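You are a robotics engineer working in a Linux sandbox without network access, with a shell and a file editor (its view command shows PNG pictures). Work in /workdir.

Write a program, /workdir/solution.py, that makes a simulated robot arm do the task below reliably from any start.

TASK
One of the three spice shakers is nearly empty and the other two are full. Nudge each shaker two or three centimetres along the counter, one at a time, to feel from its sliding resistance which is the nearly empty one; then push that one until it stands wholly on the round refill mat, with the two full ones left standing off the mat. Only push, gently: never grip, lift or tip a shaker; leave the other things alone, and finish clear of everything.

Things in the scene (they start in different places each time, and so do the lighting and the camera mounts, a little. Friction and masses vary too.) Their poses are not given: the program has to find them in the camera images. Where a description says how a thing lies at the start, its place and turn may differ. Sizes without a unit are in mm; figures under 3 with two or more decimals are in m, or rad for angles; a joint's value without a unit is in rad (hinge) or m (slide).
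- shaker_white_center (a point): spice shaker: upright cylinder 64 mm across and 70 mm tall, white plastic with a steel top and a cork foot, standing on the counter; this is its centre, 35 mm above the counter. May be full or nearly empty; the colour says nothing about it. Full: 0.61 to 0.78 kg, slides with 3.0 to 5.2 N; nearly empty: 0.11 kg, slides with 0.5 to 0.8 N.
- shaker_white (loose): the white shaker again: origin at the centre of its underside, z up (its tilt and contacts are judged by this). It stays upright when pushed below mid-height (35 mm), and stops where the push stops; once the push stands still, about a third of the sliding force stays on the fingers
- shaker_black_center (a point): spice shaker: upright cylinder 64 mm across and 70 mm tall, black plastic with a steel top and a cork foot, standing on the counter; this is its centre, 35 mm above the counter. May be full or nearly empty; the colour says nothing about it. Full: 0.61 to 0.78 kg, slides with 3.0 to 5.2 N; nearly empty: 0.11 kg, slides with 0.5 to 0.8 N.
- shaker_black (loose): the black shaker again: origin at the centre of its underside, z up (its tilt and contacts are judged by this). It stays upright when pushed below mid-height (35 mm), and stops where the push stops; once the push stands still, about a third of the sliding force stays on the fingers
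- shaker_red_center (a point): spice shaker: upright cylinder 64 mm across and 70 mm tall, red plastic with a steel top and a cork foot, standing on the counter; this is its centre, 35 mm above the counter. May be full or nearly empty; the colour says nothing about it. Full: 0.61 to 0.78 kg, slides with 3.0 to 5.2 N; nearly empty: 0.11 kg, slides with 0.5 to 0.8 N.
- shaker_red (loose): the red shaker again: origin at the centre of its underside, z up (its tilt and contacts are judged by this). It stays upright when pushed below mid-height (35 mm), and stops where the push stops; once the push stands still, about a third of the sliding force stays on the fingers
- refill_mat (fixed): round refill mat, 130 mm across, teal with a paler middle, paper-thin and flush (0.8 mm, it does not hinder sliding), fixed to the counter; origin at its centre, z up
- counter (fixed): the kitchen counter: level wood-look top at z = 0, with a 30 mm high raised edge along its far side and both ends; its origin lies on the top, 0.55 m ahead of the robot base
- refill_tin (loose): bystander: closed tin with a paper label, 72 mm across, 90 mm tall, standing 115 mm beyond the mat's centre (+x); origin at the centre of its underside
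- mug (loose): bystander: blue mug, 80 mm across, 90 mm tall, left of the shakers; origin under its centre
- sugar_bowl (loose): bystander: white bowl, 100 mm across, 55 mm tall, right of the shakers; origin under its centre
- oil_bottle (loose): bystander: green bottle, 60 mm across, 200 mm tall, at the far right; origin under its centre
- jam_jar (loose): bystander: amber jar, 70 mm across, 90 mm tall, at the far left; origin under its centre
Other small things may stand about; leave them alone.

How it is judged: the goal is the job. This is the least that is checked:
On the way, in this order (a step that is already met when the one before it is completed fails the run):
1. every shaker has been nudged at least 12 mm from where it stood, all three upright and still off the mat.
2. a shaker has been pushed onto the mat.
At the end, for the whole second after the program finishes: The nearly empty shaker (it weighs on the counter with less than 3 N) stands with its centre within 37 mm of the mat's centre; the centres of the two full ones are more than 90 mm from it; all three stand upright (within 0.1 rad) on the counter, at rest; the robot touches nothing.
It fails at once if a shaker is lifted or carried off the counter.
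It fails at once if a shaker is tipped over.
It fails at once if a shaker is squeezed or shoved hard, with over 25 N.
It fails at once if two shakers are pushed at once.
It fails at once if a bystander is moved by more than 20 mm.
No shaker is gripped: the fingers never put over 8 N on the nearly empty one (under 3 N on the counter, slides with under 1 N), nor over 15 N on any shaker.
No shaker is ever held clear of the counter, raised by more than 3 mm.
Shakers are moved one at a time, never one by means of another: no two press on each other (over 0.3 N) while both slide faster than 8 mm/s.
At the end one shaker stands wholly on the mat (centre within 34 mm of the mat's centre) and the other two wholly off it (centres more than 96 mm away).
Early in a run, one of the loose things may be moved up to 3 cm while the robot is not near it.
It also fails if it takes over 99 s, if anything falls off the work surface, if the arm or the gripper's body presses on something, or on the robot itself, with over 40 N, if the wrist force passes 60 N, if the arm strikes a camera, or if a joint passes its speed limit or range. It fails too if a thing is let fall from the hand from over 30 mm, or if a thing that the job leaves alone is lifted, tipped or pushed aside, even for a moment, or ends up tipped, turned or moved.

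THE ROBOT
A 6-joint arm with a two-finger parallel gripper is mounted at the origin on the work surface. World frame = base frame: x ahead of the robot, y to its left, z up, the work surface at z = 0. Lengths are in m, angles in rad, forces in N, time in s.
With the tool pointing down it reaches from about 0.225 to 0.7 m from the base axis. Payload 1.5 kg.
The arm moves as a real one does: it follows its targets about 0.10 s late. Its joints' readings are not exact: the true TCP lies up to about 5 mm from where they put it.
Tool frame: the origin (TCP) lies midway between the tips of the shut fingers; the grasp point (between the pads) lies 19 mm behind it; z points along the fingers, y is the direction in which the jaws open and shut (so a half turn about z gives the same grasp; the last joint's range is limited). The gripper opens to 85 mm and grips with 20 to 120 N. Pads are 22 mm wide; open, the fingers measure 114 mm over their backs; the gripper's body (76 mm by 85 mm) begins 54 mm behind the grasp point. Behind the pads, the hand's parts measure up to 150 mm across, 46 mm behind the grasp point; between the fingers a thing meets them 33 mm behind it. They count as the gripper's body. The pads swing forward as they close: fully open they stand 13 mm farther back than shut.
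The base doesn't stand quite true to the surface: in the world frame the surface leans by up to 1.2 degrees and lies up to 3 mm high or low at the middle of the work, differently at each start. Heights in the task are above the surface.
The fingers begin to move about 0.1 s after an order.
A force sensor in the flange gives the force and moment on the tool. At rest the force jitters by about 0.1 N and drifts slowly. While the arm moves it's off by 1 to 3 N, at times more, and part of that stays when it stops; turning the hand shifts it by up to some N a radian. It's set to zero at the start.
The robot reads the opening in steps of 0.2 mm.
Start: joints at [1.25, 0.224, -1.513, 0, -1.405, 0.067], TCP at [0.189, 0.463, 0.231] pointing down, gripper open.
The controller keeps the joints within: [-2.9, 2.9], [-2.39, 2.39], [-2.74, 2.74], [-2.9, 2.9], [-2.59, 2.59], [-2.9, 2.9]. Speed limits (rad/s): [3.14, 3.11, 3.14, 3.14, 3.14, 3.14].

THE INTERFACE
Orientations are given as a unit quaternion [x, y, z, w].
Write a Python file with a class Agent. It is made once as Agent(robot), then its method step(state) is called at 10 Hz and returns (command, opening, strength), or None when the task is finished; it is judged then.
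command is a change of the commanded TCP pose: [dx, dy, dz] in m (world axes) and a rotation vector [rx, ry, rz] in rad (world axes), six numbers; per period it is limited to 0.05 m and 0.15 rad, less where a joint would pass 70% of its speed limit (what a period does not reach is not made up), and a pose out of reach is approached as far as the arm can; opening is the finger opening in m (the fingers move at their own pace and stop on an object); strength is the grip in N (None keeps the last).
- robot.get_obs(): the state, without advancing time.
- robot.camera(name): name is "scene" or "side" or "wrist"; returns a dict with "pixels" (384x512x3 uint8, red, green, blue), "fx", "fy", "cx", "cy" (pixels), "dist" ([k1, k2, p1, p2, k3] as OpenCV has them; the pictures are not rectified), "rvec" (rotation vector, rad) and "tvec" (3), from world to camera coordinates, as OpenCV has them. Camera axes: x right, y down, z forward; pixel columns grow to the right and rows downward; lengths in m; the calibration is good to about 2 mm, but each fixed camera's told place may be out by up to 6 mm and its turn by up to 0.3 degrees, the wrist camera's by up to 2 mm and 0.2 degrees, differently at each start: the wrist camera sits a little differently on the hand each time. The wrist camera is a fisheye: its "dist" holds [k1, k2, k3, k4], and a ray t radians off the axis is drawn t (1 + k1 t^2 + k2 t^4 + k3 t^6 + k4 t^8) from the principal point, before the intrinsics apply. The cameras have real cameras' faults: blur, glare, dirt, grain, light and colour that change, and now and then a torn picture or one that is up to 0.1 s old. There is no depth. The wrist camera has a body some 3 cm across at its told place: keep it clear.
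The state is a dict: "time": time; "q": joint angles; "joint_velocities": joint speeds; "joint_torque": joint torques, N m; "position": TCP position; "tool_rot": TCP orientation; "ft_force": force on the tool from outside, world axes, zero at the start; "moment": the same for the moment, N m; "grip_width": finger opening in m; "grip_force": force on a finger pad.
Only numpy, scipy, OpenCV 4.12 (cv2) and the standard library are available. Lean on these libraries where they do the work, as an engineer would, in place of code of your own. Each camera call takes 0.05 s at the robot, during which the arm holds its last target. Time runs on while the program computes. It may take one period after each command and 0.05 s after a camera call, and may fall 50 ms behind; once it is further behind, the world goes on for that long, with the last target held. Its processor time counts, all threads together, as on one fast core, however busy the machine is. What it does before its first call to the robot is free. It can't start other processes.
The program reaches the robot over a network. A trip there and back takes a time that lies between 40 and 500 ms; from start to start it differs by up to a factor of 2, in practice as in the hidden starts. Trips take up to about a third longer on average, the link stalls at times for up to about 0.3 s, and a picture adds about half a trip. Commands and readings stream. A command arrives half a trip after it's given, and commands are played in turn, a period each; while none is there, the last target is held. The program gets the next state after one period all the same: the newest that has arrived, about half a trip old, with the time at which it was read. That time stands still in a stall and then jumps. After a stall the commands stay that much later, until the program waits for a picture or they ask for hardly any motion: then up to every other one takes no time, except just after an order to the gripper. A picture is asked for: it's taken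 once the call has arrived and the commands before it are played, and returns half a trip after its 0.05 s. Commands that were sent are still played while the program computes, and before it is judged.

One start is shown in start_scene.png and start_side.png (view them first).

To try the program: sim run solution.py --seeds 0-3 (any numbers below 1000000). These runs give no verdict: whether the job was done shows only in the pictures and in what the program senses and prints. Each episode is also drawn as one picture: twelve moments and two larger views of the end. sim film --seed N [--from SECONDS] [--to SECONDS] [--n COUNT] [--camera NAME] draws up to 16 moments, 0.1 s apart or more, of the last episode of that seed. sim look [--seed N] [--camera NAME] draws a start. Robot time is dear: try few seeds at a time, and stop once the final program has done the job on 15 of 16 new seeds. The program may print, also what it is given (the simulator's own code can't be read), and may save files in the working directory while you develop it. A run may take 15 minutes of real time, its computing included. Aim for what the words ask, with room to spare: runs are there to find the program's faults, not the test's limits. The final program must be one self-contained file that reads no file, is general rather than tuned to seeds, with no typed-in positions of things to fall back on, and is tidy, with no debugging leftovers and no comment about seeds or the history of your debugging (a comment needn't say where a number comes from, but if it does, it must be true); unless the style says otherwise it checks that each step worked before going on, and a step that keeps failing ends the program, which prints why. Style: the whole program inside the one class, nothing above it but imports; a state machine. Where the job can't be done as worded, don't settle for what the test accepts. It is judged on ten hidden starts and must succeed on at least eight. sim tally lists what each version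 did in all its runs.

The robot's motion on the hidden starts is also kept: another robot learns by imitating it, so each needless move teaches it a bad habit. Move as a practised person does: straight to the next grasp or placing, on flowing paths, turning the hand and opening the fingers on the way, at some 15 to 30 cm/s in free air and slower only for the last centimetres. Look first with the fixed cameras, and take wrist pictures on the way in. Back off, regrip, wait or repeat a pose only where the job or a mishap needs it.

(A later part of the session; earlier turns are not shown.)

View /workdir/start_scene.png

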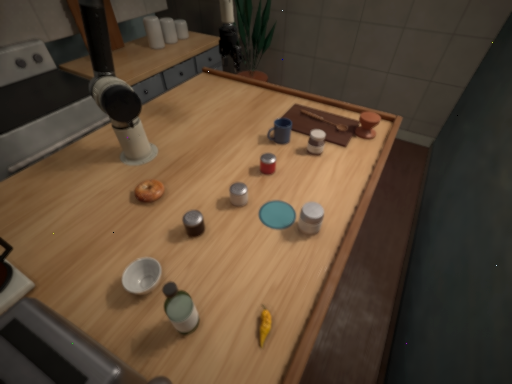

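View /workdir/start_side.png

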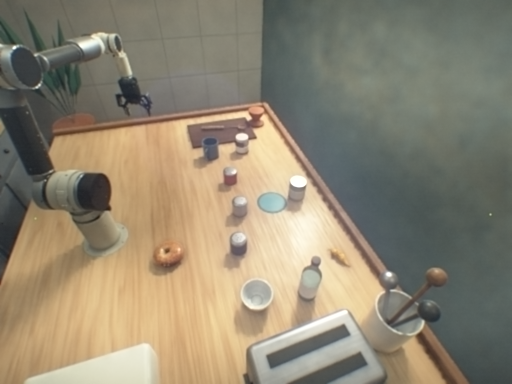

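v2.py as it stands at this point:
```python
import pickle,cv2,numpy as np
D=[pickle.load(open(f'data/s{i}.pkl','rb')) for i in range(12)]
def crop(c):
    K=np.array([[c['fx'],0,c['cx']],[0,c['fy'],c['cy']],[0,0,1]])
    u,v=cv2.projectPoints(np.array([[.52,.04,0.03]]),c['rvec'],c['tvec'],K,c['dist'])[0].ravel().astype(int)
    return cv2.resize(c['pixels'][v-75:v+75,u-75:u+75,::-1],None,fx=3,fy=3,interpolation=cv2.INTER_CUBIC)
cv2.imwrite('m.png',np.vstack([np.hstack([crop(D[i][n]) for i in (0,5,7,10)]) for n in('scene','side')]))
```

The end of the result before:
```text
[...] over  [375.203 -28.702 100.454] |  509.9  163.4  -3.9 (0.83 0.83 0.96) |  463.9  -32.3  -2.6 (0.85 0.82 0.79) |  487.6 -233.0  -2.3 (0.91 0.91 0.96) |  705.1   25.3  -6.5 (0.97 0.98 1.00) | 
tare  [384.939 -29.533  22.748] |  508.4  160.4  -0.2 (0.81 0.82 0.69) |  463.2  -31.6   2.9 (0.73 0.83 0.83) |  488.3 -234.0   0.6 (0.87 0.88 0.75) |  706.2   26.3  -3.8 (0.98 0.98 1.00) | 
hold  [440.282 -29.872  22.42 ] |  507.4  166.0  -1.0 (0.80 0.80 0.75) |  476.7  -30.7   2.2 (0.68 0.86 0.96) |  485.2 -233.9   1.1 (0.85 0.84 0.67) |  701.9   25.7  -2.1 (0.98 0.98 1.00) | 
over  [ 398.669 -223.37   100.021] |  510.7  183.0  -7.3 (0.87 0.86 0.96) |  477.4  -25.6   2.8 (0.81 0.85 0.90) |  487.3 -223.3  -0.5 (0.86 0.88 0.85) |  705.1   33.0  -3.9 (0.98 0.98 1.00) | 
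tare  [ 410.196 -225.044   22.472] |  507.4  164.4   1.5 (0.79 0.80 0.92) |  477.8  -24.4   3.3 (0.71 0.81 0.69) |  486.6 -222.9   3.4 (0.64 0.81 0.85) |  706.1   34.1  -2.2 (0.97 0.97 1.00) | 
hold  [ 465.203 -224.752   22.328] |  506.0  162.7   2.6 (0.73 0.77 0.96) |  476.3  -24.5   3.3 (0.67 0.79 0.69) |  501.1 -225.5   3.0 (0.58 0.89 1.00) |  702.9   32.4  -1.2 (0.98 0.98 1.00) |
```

```bash
cd /workdir; sed -e "s/samp(v\['F'\]/samp(cv2.transform(cv2.GaussianBlur(v['pixels'].astype(np.float32),(0,0),.7),np.float32([[.2,.2,.2],[1,-1,0],[-.5,-.5,1]]))/" v4.py > v5.py; python3 v5.py .061
```

```text
in    [370.494 221.029 132.637] |  449.1  221.6   0.6 (0.78 0.84 0.85) |  450.2   63.1   1.0 (0.85 0.85 0.92) |  459.0 -178.2  -5.9 (0.84 0.85 0.88) |  658.8   65.1  -3.6 (0.96 0.97 1.00) | 
tare  [379.858 220.012  22.127] |  450.2  221.4   2.9 (0.58 0.79 0.85) |  450.9   60.8   2.4 (0.73 0.79 0.67) |  457.6 -162.3   2.7 (0.80 0.81 0.90) |  659.4   65.1  -1.6 (0.96 0.97 1.00) | 
hold  [435.265 220.17   22.36 ] |  470.9  221.2   2.2 (0.51 0.80 1.00) |  448.7   61.4   2.6 (0.76 0.78 0.69) |  457.2 -160.9   3.2 (0.78 0.79 0.88) |  657.5   66.2  -0.6 (0.96 0.97 0.96) | 
over  [373.952  65.377 100.354] |  470.2  222.5   3.9 (0.74 0.79 0.85) |  451.0   67.2   0.1 (0.83 0.85 0.85) |  458.6 -166.3  -2.4 (0.82 0.83 0.92) |  658.6   68.0  -3.3 (0.95 0.97 1.00) | 
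tare  [385.     65.451  22.693] |  470.9  222.5   2.8 (0.68 0.75 0.77) |  451.2   67.1   2.7 (0.68 0.88 0.88) |  457.8 -160.1   1.3 (0.76 0.78 0.79) |  659.1   68.2  -2.1 (0.96 0.97 0.98) | 
hold  [440.292  65.218  22.382] |  470.3  222.7   3.2 (0.62 0.72 0.71) |  475.3   65.4   2.6 (0.75 0.83 0.96) |  455.8 -167.0   1.1 (0.77 0.79 0.69) |  657.7   68.1  -1.5 (0.96 0.97 1.00) | 
over  [ 378.285 -157.253   99.611] |  471.0  229.0   1.9 (0.67 0.68 0.88) |  475.9   70.8   2.2 (0.84 0.87 0.94) |  458.7 -155.2   0.8 (0.81 0.84 0.90) |  659.3   71.9  -1.4 (0.97 0.97 1.00) | 
tare  [ 390.325 -160.243   22.686] |  470.8  226.4   3.4 (0.47 0.49 0.77) |  475.9   69.7   2.4 (0.78 0.83 0.83) |  459.4 -154.7   2.9 (0.79 0.88 0.94) |  660.2   73.3  -0.8 (0.97 0.97 0.98) | 
hold  [ 445.249 -159.756   22.409] |  470.6  222.2  -8.6 (0.39 0.32 0.69) |  475.1   69.6   2.3 (0.79 0.80 0.83) |  481.1 -158.5   2.9 (0.52 0.83 1.00) |  658.2   71.9   0.1 (0.97 0.97 0.98) | 
in    [405.053 155.667 131.233] |  490.4  152.2  -3.9 (0.82 0.83 0.79) |  461.6  -33.7   5.1 (0.84 0.87 0.96) |  484.6 -231.0   1.8 (0.90 0.90 0.85) |  699.7   21.6  -2.4 (0.98 0.98 1.00) | 
tare  [414.718 155.038  22.016] |  489.6  152.3   3.2 (0.69 0.81 0.79) |  462.4  -34.7   3.7 (0.70 0.79 0.71) |  487.7 -249.6   0.2 (0.85 0.85 0.71) |  699.8   21.8  -0.0 (0.98 0.98 1.00) | 
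hold  [470.233 155.22   22.34 ] |  506.3  154.6   2.6 (0.64 0.87 0.98) |  461.5  -35.0   3.5 (0.69 0.78 0.81) |  484.5 -231.1   3.4 (0.81 0.82 0.81) |  698.6   22.1   0.2 (0.98 0.98 1.00) | 
over  [375.203 -28.702 100.454] |  508.2  160.7   0.0 (0.83 0.83 0.98) |  462.7  -31.6   2.2 (0.85 0.86 0.94) |  487.2 -231.4  -0.1 (0.91 0.91 0.94) |  700.8   24.8  -2.7 (0.97 0.98 1.00) | 
tare  [384.939 -29.533  22.748] |  507.8  159.1   0.7 (0.80 0.80 0.77) |  463.1  -31.5   4.5 (0.66 0.83 0.88) |  486.2 -227.1   2.6 (0.85 0.88 0.73) |  700.7   25.4  -0.5 (0.98 0.98 1.00) | 
hold  [440.282 -29.872  22.42 ] |  506.2  158.7   1.5 (0.78 0.79 0.77) |  476.8  -30.7   3.6 (0.59 0.86 0.98) |  485.1 -232.0   3.0 (0.84 0.81 0.69) |  699.5   25.4  -0.2 (0.98 0.98 1.00) | 
over  [ 398.669 -223.37   100.021] |  507.2  164.9   0.6 (0.87 0.86 0.88) |  477.0  -28.0   5.9 (0.79 0.87 0.92) |  486.7 -223.0   2.4 (0.86 0.88 0.88) |  701.6   30.1  -0.8 (0.98 0.98 1.00) | 
tare  [ 410.196 -225.044   22.472] |  507.0  162.6   2.3 (0.78 0.79 0.83) |  477.2  -27.4   4.6 (0.68 0.82 0.69) |  486.5 -223.0   5.0 (0.57 0.80 0.79) |  701.1   29.9   1.2 (0.97 0.98 1.00) | 
hold  [ 465.203 -224.752   22.328] |  506.1  160.6   3.7 (0.72 0.76 0.92) |  476.3  -28.4   4.7 (0.64 0.81 0.83) |  501.1 -225.5   4.5 (0.53 0.88 1.00) |  699.6   28.7   1.6 (0.98 0.98 1.00) |
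```

```bash
cd /workdir; cat > solution.py <<'E'
from collections import Counter, deque
from types import SimpleNamespace

import cv2
import numpy as np
from scipy.ndimage import gaussian_filter1d
from scipy.optimize import least_squares, linear_sum_assignment
from scipy.spatial import ConvexHull
from scipy.spatial.transform import Rotation


class Agent:
    """Nudges three shakers, feels which is nearly empty and pushes that one onto the mat.

    The fingers stay half open and lean forward, so that their two tips cradle a shaker low
    on its wall. A pose is [x, y, z, heading, lean]; the hand pushes along its heading.

    A state is a method that may queue a motion and returns the next state, which runs
    once that motion has been played:

        survey -> choose -> approach -> look -> nudge -> check_nudge -> choose
                  choose -> [approach -> look] -> deliver -> check_delivery -> withdraw
    """

    PERIOD = 0.1
    TIME_LIMIT = 90.0
    MAX_TRIES = 3

    # Pushing
    OPENING = 0.034
    STRENGTH = 20.0
    LEAN = 0.26
    SEAT = 0.036           # TCP to the centre of a cradled shaker
    PUSH_HEIGHT = 0.021    # TCP above the counter
    HOVER_HEIGHT = 0.097   # clears the lids
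    HOVER_GAP = 0.028      # the hand hovers this far short of the shaker
    RUN_UP = 0.012         # and comes down this far short of it
    NUDGE = 0.025
    LEVER = 0.12           # moment at the force sensor per newton at the fingertips
    FORCE_LIMIT = 12.0
    EMPTY_BELOW = 1.5      # sliding resistance, N

    # Speeds
    AIR_SPEED = 0.26
    DOWN_SPEED = 0.15
    FEEL_SPEED = 0.04
    SLIDE_SPEED = 0.10
    TURN_SPEED = 1.25
    BLEND = 0.09           # time over which corners are rounded

    # Planning
    ROOM = 0.025           # clearance wanted round the hand and the shaker
    LEAST_ROOM = 0.003
    MAT_ROOM = 0.118       # wanted between the centres of a nudged shaker and the mat
    OFF_MAT = 0.101
    ON_MAT = 0.020
    LANE = 0.105           # wanted between a shaker's centre and another's way to the mat
    MIN_BEND = 0.075       # a tighter curve would roll the shaker out of the cradle
    MAX_TWIST = 2.4        # heading from the radial direction, within the last joint's range
    REACH = 0.68
    TIN_BEYOND_MAT = 0.115

    # Slices through the half-open hand: distance behind the TCP, extent to the rear,
    # extent to the front (the wrist camera's side) and half width.
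    HAND = np.array([
        [0.000, 0.011, 0.011, 0.030], [0.018, 0.012, 0.012, 0.032],
        [0.035, 0.014, 0.014, 0.035], [0.044, 0.014, 0.014, 0.045],
        [0.052, 0.020, 0.020, 0.052], [0.062, 0.020, 0.020, 0.059],
        [0.073, 0.038, 0.038, 0.066], [0.085, 0.038, 0.038, 0.072],
        [0.110, 0.038, 0.038, 0.072], [0.145, 0.045, 0.095, 0.050],
        [0.200, 0.045, 0.095, 0.050]])
    SEEN_SLICES = 9        # those in front of the wrist camera

    # Per kind: outline as (radius, height) rings; room taken as (radius, height) cylinders;
    # how much bluer than the counter it looks at half its height or on its top; and the
    # part of the counter (x from, x to, y from, y to) that is searched for it.
    KINDS = {
        "mat": SimpleNamespace(
            rings=[(0.065, 0.0)], room=[],
            blue=(0.0, 0.4), zone=(0.45, 0.80, -0.25, 0.25)),
        "mug": SimpleNamespace(
            rings=[(0.040, 0.0), (0.040, 0.090)], room=[(0.040, 0.090), (0.072, 0.075)],
            blue=(0.045, 0.8), zone=(0.32, 0.68, 0.26, 0.52)),
        "bowl": SimpleNamespace(
            rings=[(0.030, 0.0), (0.044, 0.028), (0.050, 0.055)], room=[(0.050, 0.055)],
            blue=(0.055, 0.3), zone=(0.32, 0.68, -0.52, -0.26)),
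        "jar": SimpleNamespace(
            rings=[(0.035, 0.0), (0.035, 0.090)], room=[(0.035, 0.090)],
            blue=(0.090, 0.2), zone=(0.52, 0.76, 0.30, 0.54)),
        "bottle": SimpleNamespace(
            rings=[(0.030, 0.0), (0.030, 0.125)], room=[(0.030, 0.200)],
            blue=(0.060, 0.2), zone=(0.52, 0.76, -0.56, -0.30)),
        "tin": SimpleNamespace(
            rings=[(0.036, 0.0), (0.036, 0.090)], room=[(0.036, 0.090)]),
        "shaker": SimpleNamespace(
            rings=[(0.0318, 0.0), (0.0318, 0.061), (0.0225, 0.070)], room=[(0.032, 0.070)],
            blue=(0.070, 0.25), zone=(0.32, 0.76, -0.36, 0.36)),
    }
    SHAKER_RADIUS = 0.032
    COLOUR_AXES = np.float32([[0.2, 0.2, 0.2], [1.0, -1.0, 0.0], [-0.5, -0.5, 1.0]])
    SURVEY_SCORE = 0.45
    WRIST_SCORE = 0.5
    SURVEY_ERROR = 0.012

    def __init__(self, robot):
        self.robot = robot
        self.state = self._survey
        self.queue = deque()
        self.pose = None       # as commanded
        self.rotation = None
        self.rest_force = np.zeros(3)
        self.readings = {}
        self.tries = Counter()
        self.mat = None
        self.bystanders = []
        self.shakers = []
        self.target = None
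        self.delivering = False
        self.cradled = False
        self.route = None      # rows of [x, y, heading] for the target's centre

    def step(self, state):
        if self.pose is None:
            self._adopt_pose(state)
        self.readings[state["time"]] = state
        if self.state not in (None, self._recover, self._withdraw):
            if state["time"] > self.TIME_LIMIT:
                self._halt(self._give_up("out of time"))
            elif np.linalg.norm(state["ft_force"] - self.rest_force) > self.FORCE_LIMIT:
                self._halt(self._retry("the hand met something hard", self._recover))
        while not self.queue:
            if self.state is None:
                return None
            self.state = self.state()
        pose = self.queue.popleft()
        rotation = self._orientation(pose)
        command = np.r_[pose[:3] - self.pose[:3], (rotation * self.rotation.inv()).as_rotvec()]
        self.pose, self.rotation = pose, rotation
        return command, self.OPENING, self.STRENGTH

    # ------------------------------------------------------------------ states

    def _survey(self):
        """Finds everything in the two fixed cameras."""
        views = [self._picture("scene"), self._picture("side")]
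        found = []
        for kind in ("mat", "mug", "bowl", "jar", "bottle"):
            found += self._search(views, kind, 1, found)
            if not found:
                return self._retry("the mat is not in sight", self._survey)
        self.mat = found[0]
        tin = self._thing("tin", self.mat.centre[:2] + [self.TIN_BEYOND_MAT, 0.0])
        self.bystanders = found[1:] + [tin]
        self.shakers = self._search(views, "shaker", 3, found + [tin])
        if len(self.shakers) < 3:
            return self._retry("three shakers are not in sight", self._survey)
        self.shakers.sort(key=lambda shaker: -shaker.centre[1])
        for shaker, place in zip(self.shakers, ("left", "middle", "right")):
            shaker.name = f"{place} shaker"
        return self._choose

    def _choose(self):
        """Picks the next shaker to nudge or, when all are felt, the one to deliver."""
        unfelt = [shaker for shaker in self.shakers if shaker.resistance is None]
        if unfelt:
            self.cradled &= unfelt[0] is self.target
            self.target = unfelt[0]
            return self._approach
        lightest, second, _ = sorted(self.shakers, key=lambda shaker: shaker.resistance)
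        if lightest.resistance > min(self.EMPTY_BELOW, 0.5 * second.resistance):
            lightest.resistance = second.resistance = None
            return self._retry("no shaker feels clearly the lightest", self._choose)
        print(f"The {lightest.name} is the nearly empty one.")
        self.cradled &= lightest is self.target
        self.target, self.delivering = lightest, True
        return self._approach

    def _approach(self):
        """Flies to just behind and above the target, unless the push can simply go on."""
        self.route, _, go_on = self._plan()
        if go_on:
            return self._deliver
        self._travel(self._entry(self.route)[0])
        return self._look

    def _look(self):
        """Measures the target from above and settles the route."""
        if not self._see_target():
            return self._target_missed(self._look)
        self.route, room, _ = self._plan()
        if room < self.LEAST_ROOM:
            return self._retry(f"no room to push the {self.target.name}", self._look)
        shift = self._entry(self.route)[0] - self.pose
        if np.linalg.norm(shift[:2]) > 0.05 or abs(shift[3]) > 0.6:
            return self._retry(f"the way to the {self.target.name} keeps changing", self._approach)
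        return self._deliver if self.delivering else self._nudge

    def _nudge(self):
        self.readings.clear()
        self._push(self.FEEL_SPEED)
        return self._check_nudge

    def _check_nudge(self):
        """The target must have slid, must be off the mat, and must have been felt."""
        shaker = self.target
        if not self._see_target():
            return self._target_missed(self._check_nudge)
        moved = np.linalg.norm(shaker.centre[:2] - self.route[0, :2])
        resistance = self._resistance()
        if moved < 0.7 * self.NUDGE or not self.cradled or resistance is None:
            return self._retry(f"the {shaker.name} did not slide as meant", self._approach)
        if self._from_mat(shaker) < self.OFF_MAT:
            return self._retry(f"the {shaker.name} is not clear of the mat", self._approach)
        shaker.resistance = resistance
        print(f"The {shaker.name} slid {moved * 1000:.0f} mm with {resistance:.1f} N and "
              f"stands {self._from_mat(shaker) * 1000:.0f} mm from the mat's centre.")
        return self._choose

    def _deliver(self):
        self._push(self.SLIDE_SPEED)
        return self._check_delivery

    def _check_delivery(self):
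        if not self._see_target():
            return self._target_missed(self._check_delivery)
        if self._from_mat(self.target) > self.ON_MAT:
            return self._retry("the shaker is not well on the mat", self._approach)
        if any(self._from_mat(shaker) < self.OFF_MAT - 0.005
               for shaker in self.shakers if shaker is not self.target):
            return self._give_up("a full shaker is not clear of the mat")
        print(f"Done: the {self.target.name} stands "
              f"{self._from_mat(self.target) * 1000:.0f} mm from the mat's centre.")
        return self._withdraw

    def _withdraw(self):
        if self._is_low():
            self._lift_away()
        return None

    def _recover(self):
        """Backs away from an unexpected contact."""
        self._lift_away()
        self.cradled = False
        return self._find_again

    def _find_again(self):
        """Searches the fixed cameras for the target and for shakers not yet seen closely."""
        self.cradled = False
        if self._is_low():
            self._lift_away()
            return self._find_again
        lost = [shaker for shaker in self.shakers
                if shaker is self.target or shaker.error >= self.SURVEY_ERROR]
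        known = self.bystanders + [shaker for shaker in self.shakers
                                   if not any(shaker is other for other in lost)]
        views = [self._picture("scene"), self._picture("side")]
        found = self._search(views, "shaker", len(lost),
                             known if self.delivering else known + [self.mat])
        if len(found) < len(lost):
            return self._retry("a shaker is not in sight", self._find_again)
        distance = [[np.linalg.norm(a.centre - b.centre) for b in found] for a in lost]
        for i, j in zip(*linear_sum_assignment(distance)):
            lost[i].centre, lost[i].error = found[j].centre, found[j].error
        return self._approach

    # ---------------------------------------------------------------- mishaps

    def _retry(self, reason, next_state):
        self.tries[reason] += 1
        if self.tries[reason] > self.MAX_TRIES:
            return self._give_up(reason)
        print(f"Trying again: {reason}.")
        return next_state

    def _give_up(self, reason):
        print(f"Giving up: {reason}.")
        return self._withdraw

    def _target_missed(self, same_state):
        """A bad picture is taken again; after three in a row the target counts as lost."""
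        if self.target.misses < self.MAX_TRIES:
            return same_state
        self.target.misses = 0
        return self._retry(f"the {self.target.name} is not where expected", self._find_again)

    def _halt(self, next_state):
        self.queue.clear()
        self.state = next_state

    # ------------------------------------------------------------------ touch

    def _resistance(self):
        """Force that the nudge took, from the rise in moment between run-up and sliding.

        The moment is used because the arm's motion disturbs it far less than the force.
        """
        heading = self.route[0, 2]
        ahead, across = self._unit(heading), self._unit(heading + np.pi / 2)
        touch = self.route[0, :2] - self.SEAT * ahead
        free, sliding = [], []
        for reading in self.readings.values():
            advance = (reading["position"][:2] - touch) @ ahead
            moment = reading["moment"][:2] @ across
            turn = Rotation.from_quat(reading["tool_rot"]) * self.rotation.inv()
            if advance > 0.006:
                sliding.append(moment)
            elif advance < -0.004 and turn.magnitude() < 0.05:
                free.append(moment)
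        if min(len(free), len(sliding)) < 2:
            return None
        return (np.median(sliding) - np.median(free)) / self.LEVER

    # ----------------------------------------------------------------- motion

    @staticmethod
    def _unit(heading):
        return np.stack([np.cos(heading), np.sin(heading)], axis=-1)

    @staticmethod
    def _orientation(pose):
        return Rotation.from_euler("ZYX", [pose[3], -pose[4], np.pi])

    def _adopt_pose(self, state):
        self.rotation = Rotation.from_quat(state["tool_rot"])
        heading, pitch, _ = self.rotation.as_euler("ZYX")
        self.pose = np.r_[state["position"], heading, -pitch]

    def _is_low(self):
        return self.target is not None and \
            self.pose[2] < self.target.centre[2] + self.HOVER_HEIGHT - 0.015

    def _behind(self, route, gap, height):
        """Hand poses `gap` short of cradling a shaker at the given points of a route."""
        xy = route[..., :2] - (self.SEAT + gap) * self._unit(route[..., 2])
        z = np.broadcast_to(height, route.shape[:-1])
        return np.stack([xy[..., 0], xy[..., 1], z, route[..., 2],
                         np.full(z.shape, self.LEAN)], axis=-1)

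    def _entry(self, route):
        """The poses on the way down to the start of a route: hover, half way, run-up."""
        gaps = np.linspace(self.HOVER_GAP, self.RUN_UP, 3)
        heights = self.target.centre[2] + np.linspace(self.HOVER_HEIGHT, self.PUSH_HEIGHT, 3)
        return np.stack([self._behind(route[..., 0, :], gap, height)
                         for gap, height in zip(gaps, heights)], axis=-2)

    def _backed_off(self, back, up):
        return self.pose + np.r_[-back * self._unit(self.pose[3]), up, 0.0, 0.0]

    def _trajectory(self, legs):
        """One pose per period along (pose, speed) legs, eased in and out, corners rounded."""
        poses = np.array([self.pose] + [pose for pose, _ in legs])
        change = np.diff(poses, axis=0)
        durations = np.maximum(np.linalg.norm(change[:, :3], axis=1) / [v for _, v in legs],
                               np.linalg.norm(change[:, 3:], axis=1) / self.TURN_SPEED)
        times = np.r_[0.0, np.cumsum(durations + 1e-6)]
        fine, margin = self.PERIOD / 10, 2 * self.BLEND
        periods = int(np.ceil((times[-1] + 2 * margin) / self.PERIOD))
        ticks = np.arange(10 * periods + 1) * fine - margin
        path = np.column_stack([np.interp(ticks, times, column) for column in poses.T])
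        return gaussian_filter1d(path, self.BLEND / fine, axis=0, mode="nearest",
                                 truncate=2.0)[10::10]

    def _play(self, path):
        """Queues a trajectory and one more period in which the arm catches up."""
        self.queue.extend([*path, path[-1]])

    def _lift_away(self):
        self._play(self._trajectory([(self._backed_off(0.018, 0.012), self.SLIDE_SPEED),
                                     (self._backed_off(0.045, 0.100), self.AIR_SPEED)]))

    def _travel(self, goal):
        """Flies to a hover pose by the most direct arc that clears everything."""
        start, legs = self.pose, []
        if self._is_low():
            start = self._backed_off(0.020, 0.014)
            legs = [(start, self.DOWN_SPEED)]
        options = []
        for share, extra in ((0.6, 0.0), (0.35, 0.0), (0.15, 0.0), (0.0, 0.0),
                             (0.15, 0.025), (0.0, 0.03), (0.0, 0.06)):
            tops = [start + part * (goal - start) for part in (share, 0.85)]
            for top in tops:
                top[2] = max(top[2], goal[2]) + extra
            path = self._trajectory(legs + [(pose, self.AIR_SPEED) for pose in tops + [goal]])
            aloft = path[path[:, 2] > min(start[2], goal[2]) + 0.01]
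            room = self._hand_room(np.vstack([aloft, goal]), self.shakers + self.bystanders)
            options.append((min(room.min(), 0.015), path))
        self._play(max(options, key=lambda option: option[0])[1])
        self.cradled = False

    def _push(self, speed):
        """Comes down behind the target, unless it is cradled, and slides it along the route."""
        start = self.target.centre[2]
        end = self.mat.centre[2] if self.delivering else start
        poses = self._behind(self.route, 0.0,
                             np.linspace(start, end, len(self.route)) + self.PUSH_HEIGHT)
        legs = []
        if not self.cradled:
            hover, _, run_up = self._entry(self.route)
            hover[2] -= 0.008
            legs = [(hover, self.DOWN_SPEED), (run_up, self.DOWN_SPEED),
                    (poses[0], self.FEEL_SPEED)]
        slid = np.cumsum(np.linalg.norm(np.diff(self.route[:, :2], axis=0), axis=1))
        speeds = np.minimum(speed, self.FEEL_SPEED + 2.0 * np.minimum(slid, slid[-1] - slid))
        self._play(self._trajectory(legs + list(zip(poses[1:], speeds))))
        self.target.centre = np.r_[self.route[-1, :2], end]

    # --------------------------------------------------------------- planning

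    def _from_mat(self, thing):
        return np.linalg.norm(thing.centre[:2] - self.mat.centre[:2])

    def _cylinders(self, things):
        return np.array([[*thing.centre[:2], radius, thing.centre[2] + height]
                         for thing in things for radius, height in self.KINDS[thing.kind].room])

    def _hand_room(self, poses, things):
        """Least clearance between the hand and the things, for each pose."""
        back, rear, front, half_width = self.HAND.T
        x, y, z, heading, lean = np.moveaxis(poses[..., None], -2, 0)
        cos, sin = np.cos(heading), np.sin(heading)
        bottom = z + back * np.cos(lean) - rear * np.sin(lean)
        room = np.inf
        for cx, cy, radius, top in self._cylinders(things):
            along = (cx - x) * cos + (cy - y) * sin + back * np.sin(lean)
            across = np.abs((cy - y) * cos - (cx - x) * sin)
            beside = np.hypot(along - np.clip(along, -rear, front),
                              np.maximum(across - half_width, 0.0)) - radius
            room = np.minimum(room, np.maximum(beside, bottom - top).min(axis=-1))
        return room

    def _plan(self):
        """Best route for the target, its clearance, and whether it goes on from the cradle."""
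        routes, cost = self._delivery_routes() if self.delivering else self._nudge_routes()
        others = self.bystanders + [s for s in self.shakers if s is not self.target]
        go_on = (routes[:, 0, 2] == self.pose[3]) & self.cradled & self.delivering

        pushing = self._behind(routes, 0.0, self.target.centre[2] + self.PUSH_HEIGHT)
        room = np.minimum(
            self._hand_room(pushing, others).min(axis=1),
            np.where(go_on, np.inf, self._hand_room(self._entry(routes), others).min(axis=1)))
        for cx, cy, radius, _ in self._cylinders(others):
            distance = np.linalg.norm(routes[:, 1:, :2] - [cx, cy], axis=-1).min(axis=1)
            room = np.minimum(room, distance - radius - self.SHAKER_RADIUS)

        twist = routes[..., 2] - np.arctan2(routes[..., 1], routes[..., 0])
        wrist = pushing[..., :2] - 0.3 * np.sin(self.LEAN) * self._unit(routes[..., 2])
        awkward = (np.abs(twist) > self.MAX_TWIST) | (np.linalg.norm(wrist, axis=-1) > self.REACH)
        cost = (cost + 8.0 * np.maximum(1.0 - room / self.ROOM, 0.0) ** 2
                + 20.0 * (room < 2 * self.LEAST_ROOM) + 100.0 * awkward.any(axis=1)
                + 0.3 * np.abs(routes[:, 0, 2] - self.pose[3]) - 1.5 * go_on)
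        best = np.argmin(cost)
        return routes[best], room[best], go_on[best]

    def _nudge_routes(self):
        """Short straight pushes, best toward the mat but clear of it and of the ways to it."""
        start, mat = self.target.centre[:2], self.mat.centre[:2]
        headings = np.r_[self.pose[3], np.radians(np.arange(-170, 171, 5))]
        xy = start + np.linspace(0.0, self.NUDGE, 3)[:, None] * self._unit(headings)[:, None]
        routes = np.dstack([xy, np.repeat(headings[:, None], 3, axis=1)])
        ends = xy[:, -1]
        bearing = np.arctan2(*(mat - start)[::-1])
        cost = 0.5 * np.abs(headings - bearing)
        cost += 400.0 * np.maximum(self.MAT_ROOM - np.linalg.norm(ends - mat, axis=1), 0.0)
        for other in self.shakers:
            if other is not self.target:
                for blocker, mover in ((ends, other.centre[:2]), (other.centre[:2], ends)):
                    cost += 30.0 * np.maximum(self.LANE - self._from_lane(blocker, mover), 0.0)
        return routes, cost

    def _from_lane(self, blocker, mover):
        """Distance from one shaker to another's straight way to the mat."""
        lane, offset = self.mat.centre[:2] - mover, blocker - mover
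        share = np.clip((offset * lane).sum(-1) / (lane * lane).sum(-1), 0.0, 1.0)
        return np.linalg.norm(offset - share[..., None] * lane, axis=-1)

    def _delivery_routes(self):
        """Cubic Bezier curves to the mat's centre, the shorter and straighter the better."""
        start, goal = self.target.centre[:2], self.mat.centre[:2]
        bearing = np.arctan2(*(goal - start)[::-1])
        first, last = (grid.ravel() for grid in np.meshgrid(
            np.r_[self.pose[3], bearing + np.radians(np.arange(-90, 91, 10))],
            bearing + np.radians(np.arange(-75, 76, 15))))
        handle = 0.38 * np.linalg.norm(goal - start)
        control = np.stack(np.broadcast_arrays(start, start + handle * self._unit(first),
                                               goal - handle * self._unit(last), goal), axis=1)
        t = np.linspace(0.0, 1.0, 21)[:, None]
        xy = np.hstack([(1 - t) ** 3, 3 * t * (1 - t) ** 2, 3 * t * t * (1 - t), t ** 3]) @ control
        tangent = np.hstack([(1 - t) ** 2, 2 * t * (1 - t), t * t]) @ np.diff(control, axis=1)
        headings = np.unwrap(np.arctan2(tangent[..., 1], tangent[..., 0]), axis=1)
        headings = headings - headings[:, :1] + first[:, None]
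        steps = np.linalg.norm(np.diff(xy, axis=1), axis=-1)
        turns = np.abs(np.diff(headings, axis=1))
        too_tight = (turns * self.MIN_BEND > steps).any(axis=1)
        cost = 5.0 * steps.sum(axis=1) + 0.7 * turns.sum(axis=1) + 50.0 * too_tight
        return np.dstack([xy, headings]), cost

    # ----------------------------------------------------------------- vision

    def _thing(self, kind, xy):
        return SimpleNamespace(kind=kind, name=kind, centre=np.r_[xy, 0.0],
                               error=self.SURVEY_ERROR, resistance=None, misses=0)

    def _picture(self, name):
        """A picture's geometry, its colours and the direction of its edges."""
        shot = self.robot.camera(name)
        view = SimpleNamespace(fisheye=name == "wrist", dist=np.asarray(shot["dist"], float))
        view.matrix = np.array([[shot["fx"], 0.0, shot["cx"]],
                                [0.0, shot["fy"], shot["cy"]], [0.0, 0.0, 1.0]])
        view.turn = Rotation.from_rotvec(np.ravel(shot["rvec"])).as_matrix()
        view.place = -view.turn.T @ np.ravel(shot["tvec"])
        pixels = shot["pixels"]
        if not view.fisheye:
            pixels = cv2.undistort(pixels, view.matrix, view.dist)
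        pixels = cv2.GaussianBlur(pixels.astype(np.float32), (0, 0), 0.8)
        view.colour = cv2.transform(pixels, self.COLOUR_AXES)
        view.tint = cv2.transform(np.log(pixels + 20.0), self.COLOUR_AXES)
        gx = cv2.Sobel(view.tint, -1, 1, 0, scale=1 / 8)
        gy = cv2.Sobel(view.tint, -1, 0, 1, scale=1 / 8)
        xx, yy, xy = (cv2.transform(a * b, np.ones((1, 3)))
                      for a, b in ((gx, gx), (gy, gy), (gx, gy)))
        strength = xx + yy + max(4.0 * float(np.median((xx + yy)[::3, ::3])), 0.015 ** 2)
        view.edges = np.dstack([(xx - yy) / strength, 2.0 * xy / strength])
        return view

    @staticmethod
    def _project(view, points):
        local = (points.reshape(-1, 3) - view.place) @ view.turn.T
        rays = (local[:, :2] / np.maximum(local[:, 2:], 1e-3))[None]
        if view.fisheye:
            pixels = cv2.fisheye.distortPoints(rays, view.matrix, view.dist)
        else:
            pixels = cv2.transform(rays, view.matrix[:2])
        return pixels.reshape(*points.shape[:-1], 2)

    @staticmethod
    def _sample(image, pixels):
        return cv2.remap(image, pixels.astype(np.float32), None, cv2.INTER_LINEAR)

    @staticmethod
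    def _normals(outlines):
        tangent = np.roll(outlines, -1, axis=-2) - np.roll(outlines, 1, axis=-2)
        length = np.hypot(tangent[..., :1], tangent[..., 1:]) + 1e-9
        return tangent[..., ::-1] * [1.0, -1.0] / length

    def _silhouette(self, view, kind, centre, count):
        """Points on a thing's silhouette, evenly spaced in the picture, from its centre."""
        circle = self._unit(np.linspace(0.0, 2 * np.pi, 60, endpoint=False))
        points = np.vstack([np.c_[radius * circle, np.full(len(circle), height)]
                            for radius, height in self.KINDS[kind].rings])
        rays = points + centre - view.place
        corners = ConvexHull(rays[:, :2] / np.maximum(-rays[:, 2:], 1e-3)).vertices
        rim = points[np.r_[corners, corners[0]]]
        steps = np.linalg.norm(np.diff(self._project(view, rim + centre), axis=0), axis=1)
        length = np.r_[0.0, np.cumsum(steps)]
        marks = np.linspace(0.0, length[-1], count, endpoint=False)
        return np.column_stack([np.interp(marks, length, column) for column in rim.T])

    def _edge_match(self, view, outlines):
        """Per outline point: 1 on an edge that runs along the outline, -1 on one across it."""
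        nx, ny = np.moveaxis(self._normals(outlines), -1, 0)
        edges = self._sample(view.edges, outlines)
        return edges[..., 0] * (nx * nx - ny * ny) + edges[..., 1] * 2.0 * nx * ny

    def _search(self, views, kind, count, known):
        """Up to `count` things of a kind, where outline and colour fit the fixed views best."""
        x0, x1, y0, y1 = self.KINDS[kind].zone
        height, blue = self.KINDS[kind].blue
        x, y = np.meshgrid(np.arange(x0, x1, 0.006), np.arange(y0, y1, 0.006))
        centres = np.column_stack([x.ravel(), y.ravel(), np.zeros(x.size)])
        middle = centres.mean(axis=0)
        score = np.zeros(x.size)
        for view in views:
            # The silhouette seen in the middle of the zone, turned to face the camera.
            rim = self._silhouette(view, kind, middle, 28)
            facing = np.exp(1j * np.angle(((centres - view.place) @ [1, 1j, 0])
                                          / ((middle - view.place) @ [1, 1j, 0])))
            flat = facing[:, None] * (rim @ [1, 1j, 0])
            rims = np.dstack([flat.real, flat.imag, np.broadcast_to(rim[:, 2], flat.shape)])
            fit = self._edge_match(view, self._project(view, centres[:, None] + rims)).mean(axis=1)
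            probes = self._project(view, centres[:, None] + [0.0, 0.0, height])
            tint = self._sample(cv2.blur(view.tint[..., 2], (5, 5)), probes)[:, 0]
            fit += 0.25 * np.clip((tint - np.median(tint)) / blue, 0.0, 1.0)
            # The neighbours count too, as the cameras' told places are a little out.
            near = cv2.dilate(fit.reshape(x.shape), np.ones((3, 3))).ravel()
            score += (0.75 * near + 0.25 * fit) / len(views)

        found = []
        while len(found) < count:
            for thing in known + found:
                apart = max(self.KINDS[thing.kind].rings)[0] + 0.02
                if thing.kind == "mat":
                    apart = self.KINDS["mat"].rings[0][0]
                score[np.linalg.norm(centres[:, :2] - thing.centre[:2], axis=1) < apart] = 0.0
            if score.max() < self.SURVEY_SCORE:
                break
            found.append(self._thing(kind, centres[score.argmax(), :2]))
        return found

    def _hand_mask(self, view):
        """1 where the wrist picture is not hidden by the hand."""
        corners = [[along, side * half_width, -back]
                   for back, rear, front, half_width in self.HAND[:self.SEEN_SLICES]
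                   for along in (-rear, front) for side in (-1, 1)]
        pixels = self._project(view, self.pose[:3] + self.rotation.apply(corners))
        mask = np.ones(view.edges.shape[:2], np.float32)
        return cv2.fillConvexPoly(mask, cv2.convexHull(pixels.astype(np.int32)), 0.0)

    def _locate(self, view, mask, thing):
        """A thing's centre, sought in a wrist picture near where it is believed to be."""
        span = np.arange(-0.048, 0.0481, 0.003)
        centres = thing.centre + np.stack(np.meshgrid(span, span, 0.0), axis=-1).reshape(-1, 3)
        rim = self._silhouette(view, thing.kind, thing.centre, 32)
        outlines = self._project(view, centres[:, None] + rim)
        fit = (self._edge_match(view, outlines) * self._sample(mask, outlines)).mean(axis=1)
        centre = centres[fit.argmax()]

        # Snap the outline to the strongest edges near it, in a narrowing band.
        for band in (4.0, 3.0, 2.0):
            rim = self._silhouette(view, thing.kind, centre, 48)
            outline = self._project(view, centre + rim)
            seen = self._sample(mask, outline[None])[0] > 0.5
            if seen.mean() < 0.6:
                return None
            normals = self._normals(outline)
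            offsets = np.arange(-band - 0.5, band + 0.51, 0.25)
            colour = self._sample(view.colour,
                                  outline[:, None] + offsets[:, None] * normals[:, None])
            offsets = offsets[2:-2]
            contrast = np.linalg.norm(colour[:, 4:] - colour[:, :-4], axis=2)
            strongest = (contrast * np.exp(-0.5 * (offsets / band) ** 2)).argmax(axis=1)
            edge = outline + offsets[strongest, None] * normals
            centre = least_squares(
                lambda c: ((self._project(view, c + rim) - edge) * normals).sum(axis=1)[seen],
                centre, loss="cauchy", f_scale=0.5, x_scale=0.001, xtol=1e-4, max_nfev=12).x

        match = self._edge_match(view, self._project(view, (centre + rim)[None]))[0]
        if match[seen].mean() < self.WRIST_SCORE or abs(centre[2] - thing.centre[2]) > 0.018:
            return None
        return centre

    def _see_target(self):
        """Updates the things near the hand from a wrist picture; True if the target is seen."""
        view = self._picture("wrist")
        state = self.robot.get_obs()
        self.rest_force = np.array(state["ft_force"])
        if (np.abs(state["joint_velocities"]).max() < 0.02
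                and np.linalg.norm(state["position"] - self.pose[:3]) > 0.008):
            self._adopt_pose(state)
        mask = self._hand_mask(view)

        centre = self._locate(view, mask, self.target)
        if centre is None:
            self.target.misses += 1
            return False
        self.target.centre, self.target.error, self.target.misses = centre, 0.002, 0
        seat = self.pose[:2] + self.SEAT * self._unit(self.pose[3])
        self.cradled = self._is_low() and np.linalg.norm(centre[:2] - seat) < 0.008

        for thing in [self.mat] + self.shakers + self.bystanders:
            away = np.linalg.norm(thing.centre[:2] - view.place[:2])
            if thing is self.target or away > (0.35 if thing is self.mat else 0.24):
                continue
            centre, error = self._locate(view, mask, thing), 0.002 + 0.025 * away
            if centre is None:
                continue
            moved = np.linalg.norm(centre[:2] - thing.centre[:2]) > 2.0 * (error + thing.error)
            if error <= 1.2 * thing.error or (moved and thing is not self.mat):
                thing.centre, thing.error = centre, error
        return True
E
cat > t1.py <<'E'
import pickle,time,numpy as np,cv2,sys,glob
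from solution import Agent
np.set_printoptions(precision=3,suppress=True,linewidth=170)
class R:
    def __init__(s,d): s.d=d
    def camera(s,n): return s.d[n]
ims=[]
for i in range(12):
    d=pickle.load(open(f'data/s{i}.pkl','rb')); a=Agent(R(d)); t=time.process_time()
    c=a.step(d['state']); t=time.process_time()-t
    print(i,'%.2f'%t,a.mat.centre[:2],*[s.centre[:2] for s in a.shakers],*[(b.kind,b.centre[:2].round(3).tolist()) for b in a.bystanders[:-1]],np.degrees(a.route[0,2]).round(),len(a.queue))
    v=a._picture('scene'); im=cv2.resize(d['scene']['pixels'][...,::-1],None,fx=2,fy=2)
    for th in [a.mat]+a.shakers+a.bystanders:
        p=a._project(v,th.centre+a._silhouette(v,th.kind,th.centre,40))*2+.5
        cv2.polylines(im,[p.round().astype(np.int32)],True,(0,255,0))
    ims.append(im[180:740,220:720])
cv2.imwrite('m.png',np.vstack([np.hstack(ims[i:i+4]) for i in (0,4,8)]))
E
python3 t1.py
```

View /workdir/m.png

```text
0 1.11 [ 0.636 -0.052] [0.506 0.234] [ 0.542 -0.03 ] [ 0.47  -0.138] ('mug', [0.476, 0.416]) ('bowl', [0.416, -0.37]) ('jar', [0.652, 0.42]) ('bottle', [0.688, -0.464]) -10.0 18
1 1.00 [0.66  0.062] [0.452 0.222] [0.452 0.066] [ 0.458 -0.156] ('mug', [0.494, 0.374]) ('bowl', [0.458, -0.442]) ('jar', [0.682, 0.426]) ('bottle', [0.616, -0.38]) 15.0 18
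2 1.02 [ 0.648 -0.034] [0.416 0.258] [0.464 0.066] [ 0.53  -0.126] ('mug', [0.512, 0.362]) ('bowl', [0.464, -0.34]) ('jar', [0.616, 0.372]) ('bottle', [0.628, -0.428]) 0.0 15
3 1.13 [ 0.6   -0.028] [0.488 0.114] [ 0.428 -0.048] [ 0.494 -0.162] ('mug', [0.458, 0.362]) ('bowl', [0.5, -0.394]) ('jar', [0.634, 0.366]) ('bottle', [0.64, -0.41]) -50.0 21
4 0.99 [0.69  0.026] [0.482 0.156] [ 0.458 -0.03 ] [ 0.476 -0.222] ('mug', [0.47, 0.368]) ('bowl', [0.458, -0.43]) ('jar', [0.628, 0.408]) ('bottle', [0.628, -0.422]) -30.0 19
5 1.31 [0.642 0.098] [0.446 0.288] [0.512 0.09 ] [ 0.554 -0.138] ('mug', [0.452, 0.428]) ('bowl', [0.422, -0.376]) ('jar', [0.64, 0.39]) ('bottle', [0.658, -0.458]) 40.0 17
6 1.20 [ 0.696 -0.022] [0.488 0.144] [ 0.446 -0.006] [ 0.434 -0.252] ('mug', [0.488, 0.344]) ('bowl', [0.446, -0.376]) ('jar', [0.634, 0.396]) ('bottle', [0.592, -0.44]) -30.0 19
7 1.11 [0.666 0.08 ] [0.488 0.156] [ 0.47  -0.048] [ 0.518 -0.222] ('mug', [0.488, 0.35]) ('bowl', [0.482, -0.37]) ('jar', [0.598, 0.408]) ('bottle', [0.646, -0.38]) -20.0 19
8 1.03 [0.63  0.086] [0.458 0.216] [ 0.44  -0.066] [ 0.398 -0.234] ('mug', [0.53, 0.392]) ('bowl', [0.464, -0.376]) ('jar', [0.64, 0.372]) ('bottle', [0.676, -0.398]) -35.0 19
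9 1.06 [ 0.672 -0.052] [0.458 0.21 ] [0.452 0.024] [ 0.524 -0.162] ('mug', [0.488, 0.38]) ('bowl', [0.494, -0.346]) ('jar', [0.658, 0.402]) ('bottle', [0.652, -0.434]) -20.0 17
10 1.00 [ 0.684 -0.052] [0.452 0.216] [0.446 0.   ] [ 0.41  -0.204] ('mug', [0.428, 0.368]) ('bowl', [0.452, -0.388]) ('jar', [0.592, 0.402]) ('bottle', [0.634, -0.41]) 45.0 19
11 1.05 [ 0.612 -0.052] [0.554 0.228] [0.512 0.012] [ 0.488 -0.168] ('mug', [0.494, 0.404]) ('bowl', [0.476, -0.43]) ('jar', [0.616, 0.414]) ('bottle', [0.598, -0.458]) -5.0 20
```

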